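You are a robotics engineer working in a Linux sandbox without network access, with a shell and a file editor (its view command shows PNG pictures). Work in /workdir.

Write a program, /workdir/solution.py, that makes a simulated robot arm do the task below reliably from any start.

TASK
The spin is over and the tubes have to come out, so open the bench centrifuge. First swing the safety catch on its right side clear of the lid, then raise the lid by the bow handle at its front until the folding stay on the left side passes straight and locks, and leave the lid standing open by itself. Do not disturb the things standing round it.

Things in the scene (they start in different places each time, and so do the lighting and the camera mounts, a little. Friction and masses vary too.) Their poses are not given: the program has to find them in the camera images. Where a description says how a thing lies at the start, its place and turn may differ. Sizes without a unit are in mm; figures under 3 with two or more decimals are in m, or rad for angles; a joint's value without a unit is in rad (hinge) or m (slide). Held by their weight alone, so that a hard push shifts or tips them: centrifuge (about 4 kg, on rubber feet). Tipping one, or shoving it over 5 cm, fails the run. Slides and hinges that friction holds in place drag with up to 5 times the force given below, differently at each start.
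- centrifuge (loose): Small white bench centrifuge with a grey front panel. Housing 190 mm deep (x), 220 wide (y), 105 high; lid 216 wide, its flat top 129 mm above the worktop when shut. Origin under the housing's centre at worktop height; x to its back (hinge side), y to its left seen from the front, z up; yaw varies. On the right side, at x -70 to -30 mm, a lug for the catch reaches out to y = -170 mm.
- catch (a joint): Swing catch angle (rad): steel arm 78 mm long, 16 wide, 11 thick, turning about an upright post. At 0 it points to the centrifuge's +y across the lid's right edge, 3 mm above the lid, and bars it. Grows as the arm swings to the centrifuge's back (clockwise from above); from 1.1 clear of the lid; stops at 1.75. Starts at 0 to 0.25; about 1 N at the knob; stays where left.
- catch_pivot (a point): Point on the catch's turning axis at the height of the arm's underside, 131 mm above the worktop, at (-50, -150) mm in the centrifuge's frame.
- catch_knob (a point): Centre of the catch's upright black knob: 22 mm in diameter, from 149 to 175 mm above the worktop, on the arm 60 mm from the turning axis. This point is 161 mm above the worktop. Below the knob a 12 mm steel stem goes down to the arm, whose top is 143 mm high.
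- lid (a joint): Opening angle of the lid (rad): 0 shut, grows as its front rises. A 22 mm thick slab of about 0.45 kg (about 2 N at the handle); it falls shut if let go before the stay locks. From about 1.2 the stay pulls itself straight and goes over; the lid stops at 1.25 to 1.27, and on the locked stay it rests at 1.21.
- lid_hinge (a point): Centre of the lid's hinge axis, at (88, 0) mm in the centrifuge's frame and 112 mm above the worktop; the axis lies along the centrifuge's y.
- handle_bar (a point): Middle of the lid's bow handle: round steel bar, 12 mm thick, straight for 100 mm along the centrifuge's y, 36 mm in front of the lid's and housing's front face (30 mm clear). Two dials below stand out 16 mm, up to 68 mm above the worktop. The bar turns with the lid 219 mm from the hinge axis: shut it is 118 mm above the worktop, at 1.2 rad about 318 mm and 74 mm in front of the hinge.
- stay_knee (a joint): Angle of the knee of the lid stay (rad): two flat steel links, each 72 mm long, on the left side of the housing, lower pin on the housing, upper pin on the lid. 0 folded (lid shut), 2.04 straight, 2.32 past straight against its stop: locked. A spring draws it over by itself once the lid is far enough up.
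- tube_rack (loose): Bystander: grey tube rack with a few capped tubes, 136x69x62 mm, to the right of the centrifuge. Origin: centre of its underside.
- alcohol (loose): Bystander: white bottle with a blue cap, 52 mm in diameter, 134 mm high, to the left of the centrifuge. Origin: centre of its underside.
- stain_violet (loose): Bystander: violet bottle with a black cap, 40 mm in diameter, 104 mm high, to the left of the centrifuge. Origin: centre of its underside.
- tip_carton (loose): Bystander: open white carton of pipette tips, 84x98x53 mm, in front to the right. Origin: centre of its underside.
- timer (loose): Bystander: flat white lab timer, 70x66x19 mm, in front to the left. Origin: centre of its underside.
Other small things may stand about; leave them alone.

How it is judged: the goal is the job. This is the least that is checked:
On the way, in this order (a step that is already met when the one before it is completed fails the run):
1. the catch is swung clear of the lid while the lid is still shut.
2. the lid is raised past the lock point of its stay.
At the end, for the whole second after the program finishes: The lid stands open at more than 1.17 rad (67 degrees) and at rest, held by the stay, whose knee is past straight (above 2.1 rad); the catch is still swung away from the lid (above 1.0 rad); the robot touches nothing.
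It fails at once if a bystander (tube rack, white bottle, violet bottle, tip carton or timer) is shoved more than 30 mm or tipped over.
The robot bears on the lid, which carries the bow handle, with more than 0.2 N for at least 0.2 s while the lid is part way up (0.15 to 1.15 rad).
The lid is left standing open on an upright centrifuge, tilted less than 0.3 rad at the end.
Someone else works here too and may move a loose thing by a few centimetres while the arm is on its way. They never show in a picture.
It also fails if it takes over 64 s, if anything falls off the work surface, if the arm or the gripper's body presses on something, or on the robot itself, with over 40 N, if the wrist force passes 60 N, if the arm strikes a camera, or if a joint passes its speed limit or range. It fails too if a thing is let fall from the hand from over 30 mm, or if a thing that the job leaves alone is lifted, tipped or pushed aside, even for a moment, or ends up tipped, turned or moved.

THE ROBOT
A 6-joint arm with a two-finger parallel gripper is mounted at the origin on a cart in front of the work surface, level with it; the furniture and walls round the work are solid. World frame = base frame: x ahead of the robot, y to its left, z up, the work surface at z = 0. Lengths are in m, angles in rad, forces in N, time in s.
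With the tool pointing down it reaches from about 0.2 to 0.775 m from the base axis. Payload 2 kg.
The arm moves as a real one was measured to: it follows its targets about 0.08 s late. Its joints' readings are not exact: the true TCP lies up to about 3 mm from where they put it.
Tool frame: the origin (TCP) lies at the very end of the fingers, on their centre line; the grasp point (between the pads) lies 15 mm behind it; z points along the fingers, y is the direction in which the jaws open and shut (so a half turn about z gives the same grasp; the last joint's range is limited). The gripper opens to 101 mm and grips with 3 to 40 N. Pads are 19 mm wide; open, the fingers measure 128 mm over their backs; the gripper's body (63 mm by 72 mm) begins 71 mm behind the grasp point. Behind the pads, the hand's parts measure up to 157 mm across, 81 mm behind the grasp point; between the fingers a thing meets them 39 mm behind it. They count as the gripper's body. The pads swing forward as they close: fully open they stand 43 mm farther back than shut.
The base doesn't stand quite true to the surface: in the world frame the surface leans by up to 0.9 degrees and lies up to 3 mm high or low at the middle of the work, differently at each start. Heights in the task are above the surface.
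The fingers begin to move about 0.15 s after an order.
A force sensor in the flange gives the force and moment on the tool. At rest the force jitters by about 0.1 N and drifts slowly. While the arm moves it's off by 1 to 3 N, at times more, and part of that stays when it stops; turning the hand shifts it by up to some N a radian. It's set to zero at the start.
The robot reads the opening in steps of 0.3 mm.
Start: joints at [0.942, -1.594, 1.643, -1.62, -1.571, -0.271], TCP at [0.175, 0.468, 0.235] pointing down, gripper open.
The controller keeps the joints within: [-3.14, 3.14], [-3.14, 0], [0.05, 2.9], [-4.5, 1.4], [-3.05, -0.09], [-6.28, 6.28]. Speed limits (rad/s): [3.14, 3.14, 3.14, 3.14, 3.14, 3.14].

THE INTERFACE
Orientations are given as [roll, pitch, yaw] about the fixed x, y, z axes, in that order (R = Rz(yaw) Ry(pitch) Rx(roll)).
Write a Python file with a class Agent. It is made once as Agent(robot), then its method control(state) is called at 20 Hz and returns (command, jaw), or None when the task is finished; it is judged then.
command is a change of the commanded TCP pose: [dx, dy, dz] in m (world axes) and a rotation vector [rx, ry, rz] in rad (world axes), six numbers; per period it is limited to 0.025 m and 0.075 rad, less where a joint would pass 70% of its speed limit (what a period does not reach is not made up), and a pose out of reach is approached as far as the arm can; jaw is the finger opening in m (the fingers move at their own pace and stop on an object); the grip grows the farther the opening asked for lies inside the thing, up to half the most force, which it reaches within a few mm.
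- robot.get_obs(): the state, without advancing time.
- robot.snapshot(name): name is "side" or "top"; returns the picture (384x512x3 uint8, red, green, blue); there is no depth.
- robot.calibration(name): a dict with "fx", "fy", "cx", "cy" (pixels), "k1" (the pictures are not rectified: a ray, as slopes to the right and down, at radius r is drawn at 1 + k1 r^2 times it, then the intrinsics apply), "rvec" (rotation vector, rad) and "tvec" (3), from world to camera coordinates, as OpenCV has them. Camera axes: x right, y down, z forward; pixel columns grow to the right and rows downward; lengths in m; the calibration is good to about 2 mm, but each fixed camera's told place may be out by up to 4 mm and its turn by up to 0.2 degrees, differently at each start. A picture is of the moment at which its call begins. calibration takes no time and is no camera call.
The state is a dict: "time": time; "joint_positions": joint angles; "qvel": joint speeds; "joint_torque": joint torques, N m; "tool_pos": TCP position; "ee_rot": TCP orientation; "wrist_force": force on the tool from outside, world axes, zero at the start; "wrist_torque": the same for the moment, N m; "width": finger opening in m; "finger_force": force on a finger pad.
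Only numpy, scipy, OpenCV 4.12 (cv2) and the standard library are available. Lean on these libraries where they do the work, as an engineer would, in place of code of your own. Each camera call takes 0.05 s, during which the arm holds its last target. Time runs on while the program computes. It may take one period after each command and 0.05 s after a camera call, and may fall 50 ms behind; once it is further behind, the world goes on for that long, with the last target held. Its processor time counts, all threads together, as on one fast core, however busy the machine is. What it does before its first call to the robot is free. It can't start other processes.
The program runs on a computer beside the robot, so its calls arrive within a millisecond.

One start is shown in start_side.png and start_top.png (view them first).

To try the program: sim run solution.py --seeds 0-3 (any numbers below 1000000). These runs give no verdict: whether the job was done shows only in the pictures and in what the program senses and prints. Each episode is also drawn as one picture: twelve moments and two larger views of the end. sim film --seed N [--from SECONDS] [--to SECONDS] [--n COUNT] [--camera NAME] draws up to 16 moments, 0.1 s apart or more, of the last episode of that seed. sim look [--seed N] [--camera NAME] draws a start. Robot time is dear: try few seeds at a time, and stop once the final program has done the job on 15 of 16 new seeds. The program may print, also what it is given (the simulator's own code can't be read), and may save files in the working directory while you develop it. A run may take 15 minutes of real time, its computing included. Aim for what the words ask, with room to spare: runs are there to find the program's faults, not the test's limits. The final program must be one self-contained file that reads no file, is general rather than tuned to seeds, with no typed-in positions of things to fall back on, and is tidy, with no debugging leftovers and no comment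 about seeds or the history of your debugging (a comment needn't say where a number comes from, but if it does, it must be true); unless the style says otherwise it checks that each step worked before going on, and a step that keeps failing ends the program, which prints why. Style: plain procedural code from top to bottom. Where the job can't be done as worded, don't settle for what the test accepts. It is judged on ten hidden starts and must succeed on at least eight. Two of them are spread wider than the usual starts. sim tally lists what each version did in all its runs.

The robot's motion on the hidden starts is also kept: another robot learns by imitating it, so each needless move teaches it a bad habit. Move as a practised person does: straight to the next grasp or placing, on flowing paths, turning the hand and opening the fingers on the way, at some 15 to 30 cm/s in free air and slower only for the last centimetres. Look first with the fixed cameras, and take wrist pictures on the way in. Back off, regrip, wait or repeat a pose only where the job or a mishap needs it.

View /workdir/start_side.png

View /workdir/start_top.png

```bash
cd /workdir; ls -la; sim --help; sim run --help; sim look --help; sim film --help; nproc; python3 -c "import matplotlib; print(matplotlib.__version__)"
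```

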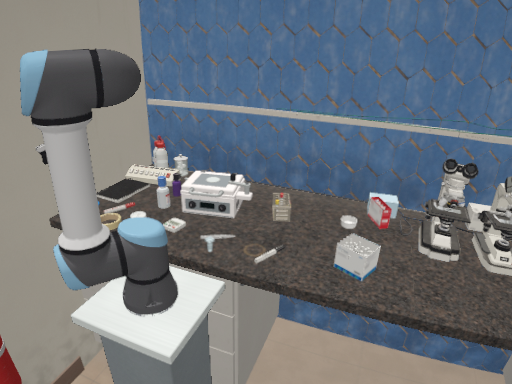

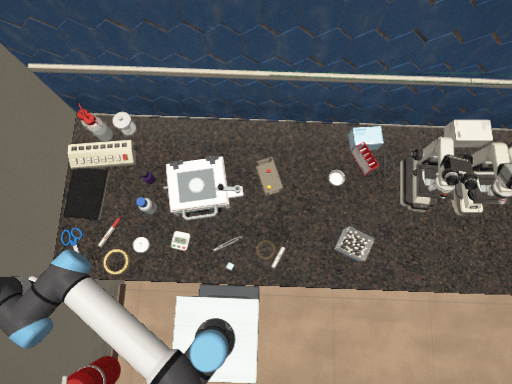

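```text
total 604
drwxr-xr-x  3 agent agent   4096 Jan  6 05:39 .
drwxr-xr-x 23 root  root    4096 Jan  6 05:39 ..
drwxr-xr-x  2 agent agent   4096 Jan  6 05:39 pics
-rw-r--r--  1 agent agent 271156 Jan  1  1970 start_side.png
-rw-r--r--  1 agent agent 329626 Jan  1  1970 start_top.png
usage: sim [-h] {run,look,film,tally} ...

positional arguments:
  {run,look,film,tally}

options:
  -h, --help            show this help message and exit
usage: sim run [-h] [--seeds SEEDS] [--film] program

positional arguments:
  program

options:
  -h, --help     show this help message and exit
  --seeds SEEDS
  --film
usage: sim look [-h] [--seed SEED] [--camera CAMERA]

options:
  -h, --help       show this help message and exit
  --seed SEED
  --camera CAMERA
usage: sim film [-h] [--seed SEED] [--from START] [--to STOP] [--n N]
                [--camera CAMERA]

options:
  -h, --help       show this help message and exit
  --seed SEED
  --from START
  --to STOP
  --n N
  --camera CAMERA
4
Traceback (most recent call last):
  File "<string>", line 1, in <module>
    import matplotlib; print(matplotlib.__version__)
    ^^^^^^^^^^^^^^^^^
ModuleNotFoundError: No module named 'matplotlib'
```

```bash
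cd /workdir; mkdir -p data; cat > probe.py <<'E'
import numpy as np, cv2, pickle, os, time
class Agent:
    def __init__(s, robot):
        d={n:(robot.snapshot(n),robot.calibration(n)) for n in('top','side')}
        d['obs']=robot.get_obs()
        k=len(os.listdir('/workdir/data'))
        pickle.dump(d,open('/workdir/data/p%d_%d.pkl'%(k,os.getpid()),'wb'))
        print(k,d['top'][1],d['side'][1],d['obs'])
    def control(s,st): return None
E
time sim run probe.py --seeds 0-3; ls data pics; sim look --seed 1; sim tally
```

```text
seed 0: ran (1.4 s)
  peaks (forces smoothed over 0.04 s; joint_speed as a share of its limit): {'wrist_N': 0.02, 'joint_speed': 0.0}
  printed:
    1 {'fx': 352.28872005013125, 'fy': 352.28872005013125, 'cx': 252.06989911669183, 'cy': 193.68557694838725, 'k1': -0.0073073691029973825, 'rvec': array([ 2.09966989, -2.10703003,  0.22292321]), 'tvec': array([-0.09573039,  0.55215034,  1.31537241])} {'fx': 343.8426348956291, 'fy': 343.8426348956291, 'cx': 254.74901416445604, 'cy': 189.32801761402152, 'k1': -0.10570538407779784, 'rvec': array([ 1.68005476, -1.24890452,  0.76368256]), 'tvec': array([-0.27771165,  0.30906621,  0.96043307])} {'time': 0.1, 'joint_positions': array([ 0.9417  , -1.5939  ,  1.6434  , -1.6203  , -1.5708  , -0.271296]), 'qvel': array([ 0.00109757, -0.00060942, -0.00027492,  0.00040097, -0.00012602,
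            0.00235424]), 'joint_torque': array([-8.94579486e-02, -2.19453490e+01, -2.24945202e+01, -2.37040128e+00,
           -1.81749174e-02,  2.10235870e-02]), 'tool_pos': array([0.17509489, 0.46833228, 0.23499387]), 'ee_rot': array([ 3.14158813e+00, -2.55450898e-06,  1.21299600e+00]), 'wrist_force': array([-0.00141993, -0.13203645,  0.0407252 ]), 'wrist_torque': array([-0.00165644,  0.00428095, -0.00873023]), 'finger_force': 0.0, 'width': 0.10082}
seed 1: ran (1.4 s)
  peaks (forces smoothed over 0.04 s; joint_speed as a share of its limit): {'wrist_N': 0.03, 'joint_speed': 0.0}
  printed:
    3 {'fx': 352.28872005013125, 'fy': 352.28872005013125, 'cx': 252.06989911669183, 'cy': 193.68557694838725, 'k1': -0.0073073691029973825, 'rvec': array([ 2.11003162, -2.14938348,  0.20113296]), 'tvec': array([-0.10741014,  0.523454  ,  1.32712854])} {'fx': 343.8426348956291, 'fy': 343.8426348956291, 'cx': 254.74901416445604, 'cy': 189.32801761402152, 'k1': -0.10570538407779784, 'rvec': array([ 1.72623254, -1.27023261,  0.75577303]), 'tvec': array([-0.28601804,  0.30663008,  0.96350776])} {'time': 0.1, 'joint_positions': array([ 0.9417  , -1.5939  ,  1.6434  , -1.6203  , -1.5708  , -0.271308]), 'qvel': array([ 3.75360408e-04,  1.72010043e-04,  2.05799073e-04,  7.83219970e-04,
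            2.61797633e-04, -9.05298073e-05]), 'joint_torque': array([ -0.34446581, -21.31071252, -22.54866095,  -2.38844584,
             0.02974134,   0.03043336]), 'tool_pos': array([0.17509489, 0.46833228, 0.23499387]), 'ee_rot': array([ 3.14158813e+00, -2.55445470e-06,  1.21300800e+00]), 'wrist_force': array([ 0.21788245, -0.04528289,  0.06554086]), 'wrist_torque': array([ 0.01048153,  0.01485986, -0.00659822]), 'finger_force': 0.0, 'width': 0.10082}
seed 2: ran (1.4 s)
  peaks (forces smoothed over 0.04 s; joint_speed as a share of its limit): {'wrist_N': 0.02, 'joint_speed': 0.0}
  printed:
    0 {'fx': 352.28872005013125, 'fy': 352.28872005013125, 'cx': 252.06989911669183, 'cy': 193.68557694838725, 'k1': -0.0073073691029973825, 'rvec': array([ 2.07382474, -2.12882764,  0.20995286]), 'tvec': array([-0.09611826,  0.5373484 ,  1.34075513])} {'fx': 343.8426348956291, 'fy': 343.8426348956291, 'cx': 254.74901416445604, 'cy': 189.32801761402152, 'k1': -0.10570538407779784, 'rvec': array([ 1.68760009, -1.22595794,  0.74875932]), 'tvec': array([-0.26703902,  0.32695746,  0.95361257])} {'time': 0.1, 'joint_positions': array([ 0.9417  , -1.5939  ,  1.6434  , -1.6203  , -1.5708  , -0.271296]), 'qvel': array([-0.00120902,  0.00139636, -0.00063778, -0.00143279, -0.000709  ,
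           -0.00061677]), 'joint_torque': array([ 9.89972120e-02, -2.21077102e+01, -2.24647670e+01, -2.35162398e+00,
           -1.35272327e-02,  4.29653733e-02]), 'tool_pos': array([0.17509489, 0.46833228, 0.23499387]), 'ee_rot': array([ 3.14158813e+00, -2.55450898e-06,  1.21299600e+00]), 'wrist_force': array([ 0.06820572, -0.07297426, -0.17829002]), 'wrist_torque': array([ 0.01032655, -0.01024319,  0.00249457]), 'finger_force': 0.0, 'width': 0.10082}
seed 3: ran (1.4 s)
  peaks (forces smoothed over 0.04 s; joint_speed as a share of its limit): {'wrist_N': 0.03, 'joint_speed': 0.0}
  printed:
    2 {'fx': 352.28872005013125, 'fy': 352.28872005013125, 'cx': 252.06989911669183, 'cy': 193.68557694838725, 'k1': -0.0073073691029973825, 'rvec': array([ 2.12416232, -2.08555255,  0.22112923]), 'tvec': array([-0.11783798,  0.52979514,  1.33053223])} {'fx': 343.8426348956291, 'fy': 343.8426348956291, 'cx': 254.74901416445604, 'cy': 189.32801761402152, 'k1': -0.10570538407779784, 'rvec': array([ 1.73068028, -1.18648117,  0.79378897]), 'tvec': array([-0.28371951,  0.28138519,  0.97010713])} {'time': 0.1, 'joint_positions': array([ 0.9417  , -1.5939  ,  1.6434  , -1.6203  , -1.5708  , -0.271296]), 'qvel': array([ 0.00041356, -0.00091649, -0.00070092,  0.00168999, -0.00010957,
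            0.00084436]), 'joint_torque': array([ 3.64991033e-01, -2.21390823e+01, -2.24576769e+01, -2.30336666e+00,
            1.90133827e-02, -4.15984753e-02]), 'tool_pos': array([0.17509489, 0.46833228, 0.23499387]), 'ee_rot': array([ 3.14158813e+00, -2.55450898e-06,  1.21299600e+00]), 'wrist_force': array([-0.1136566 , -0.01661827, -0.06864924]), 'wrist_torque': array([ 0.01313502, -0.00237827, -0.01665771]), 'finger_force': 0.0, 'width': 0.10082}
4 run
data:
p0_881.pkl
p1_876.pkl
p2_878.pkl
p3_877.pkl

pics:
picture: /workdir/pics/look_1.png
version 1, probe.py: 4 runs, on seeds 0-3; peak wrist force 0 N, highest fall 0 mm, largest shift of a thing to be left alone 0 mm
The program as it stands hasn't run.

real	0m4.541s
user	0m0.020s
sys	0m0.004s
```

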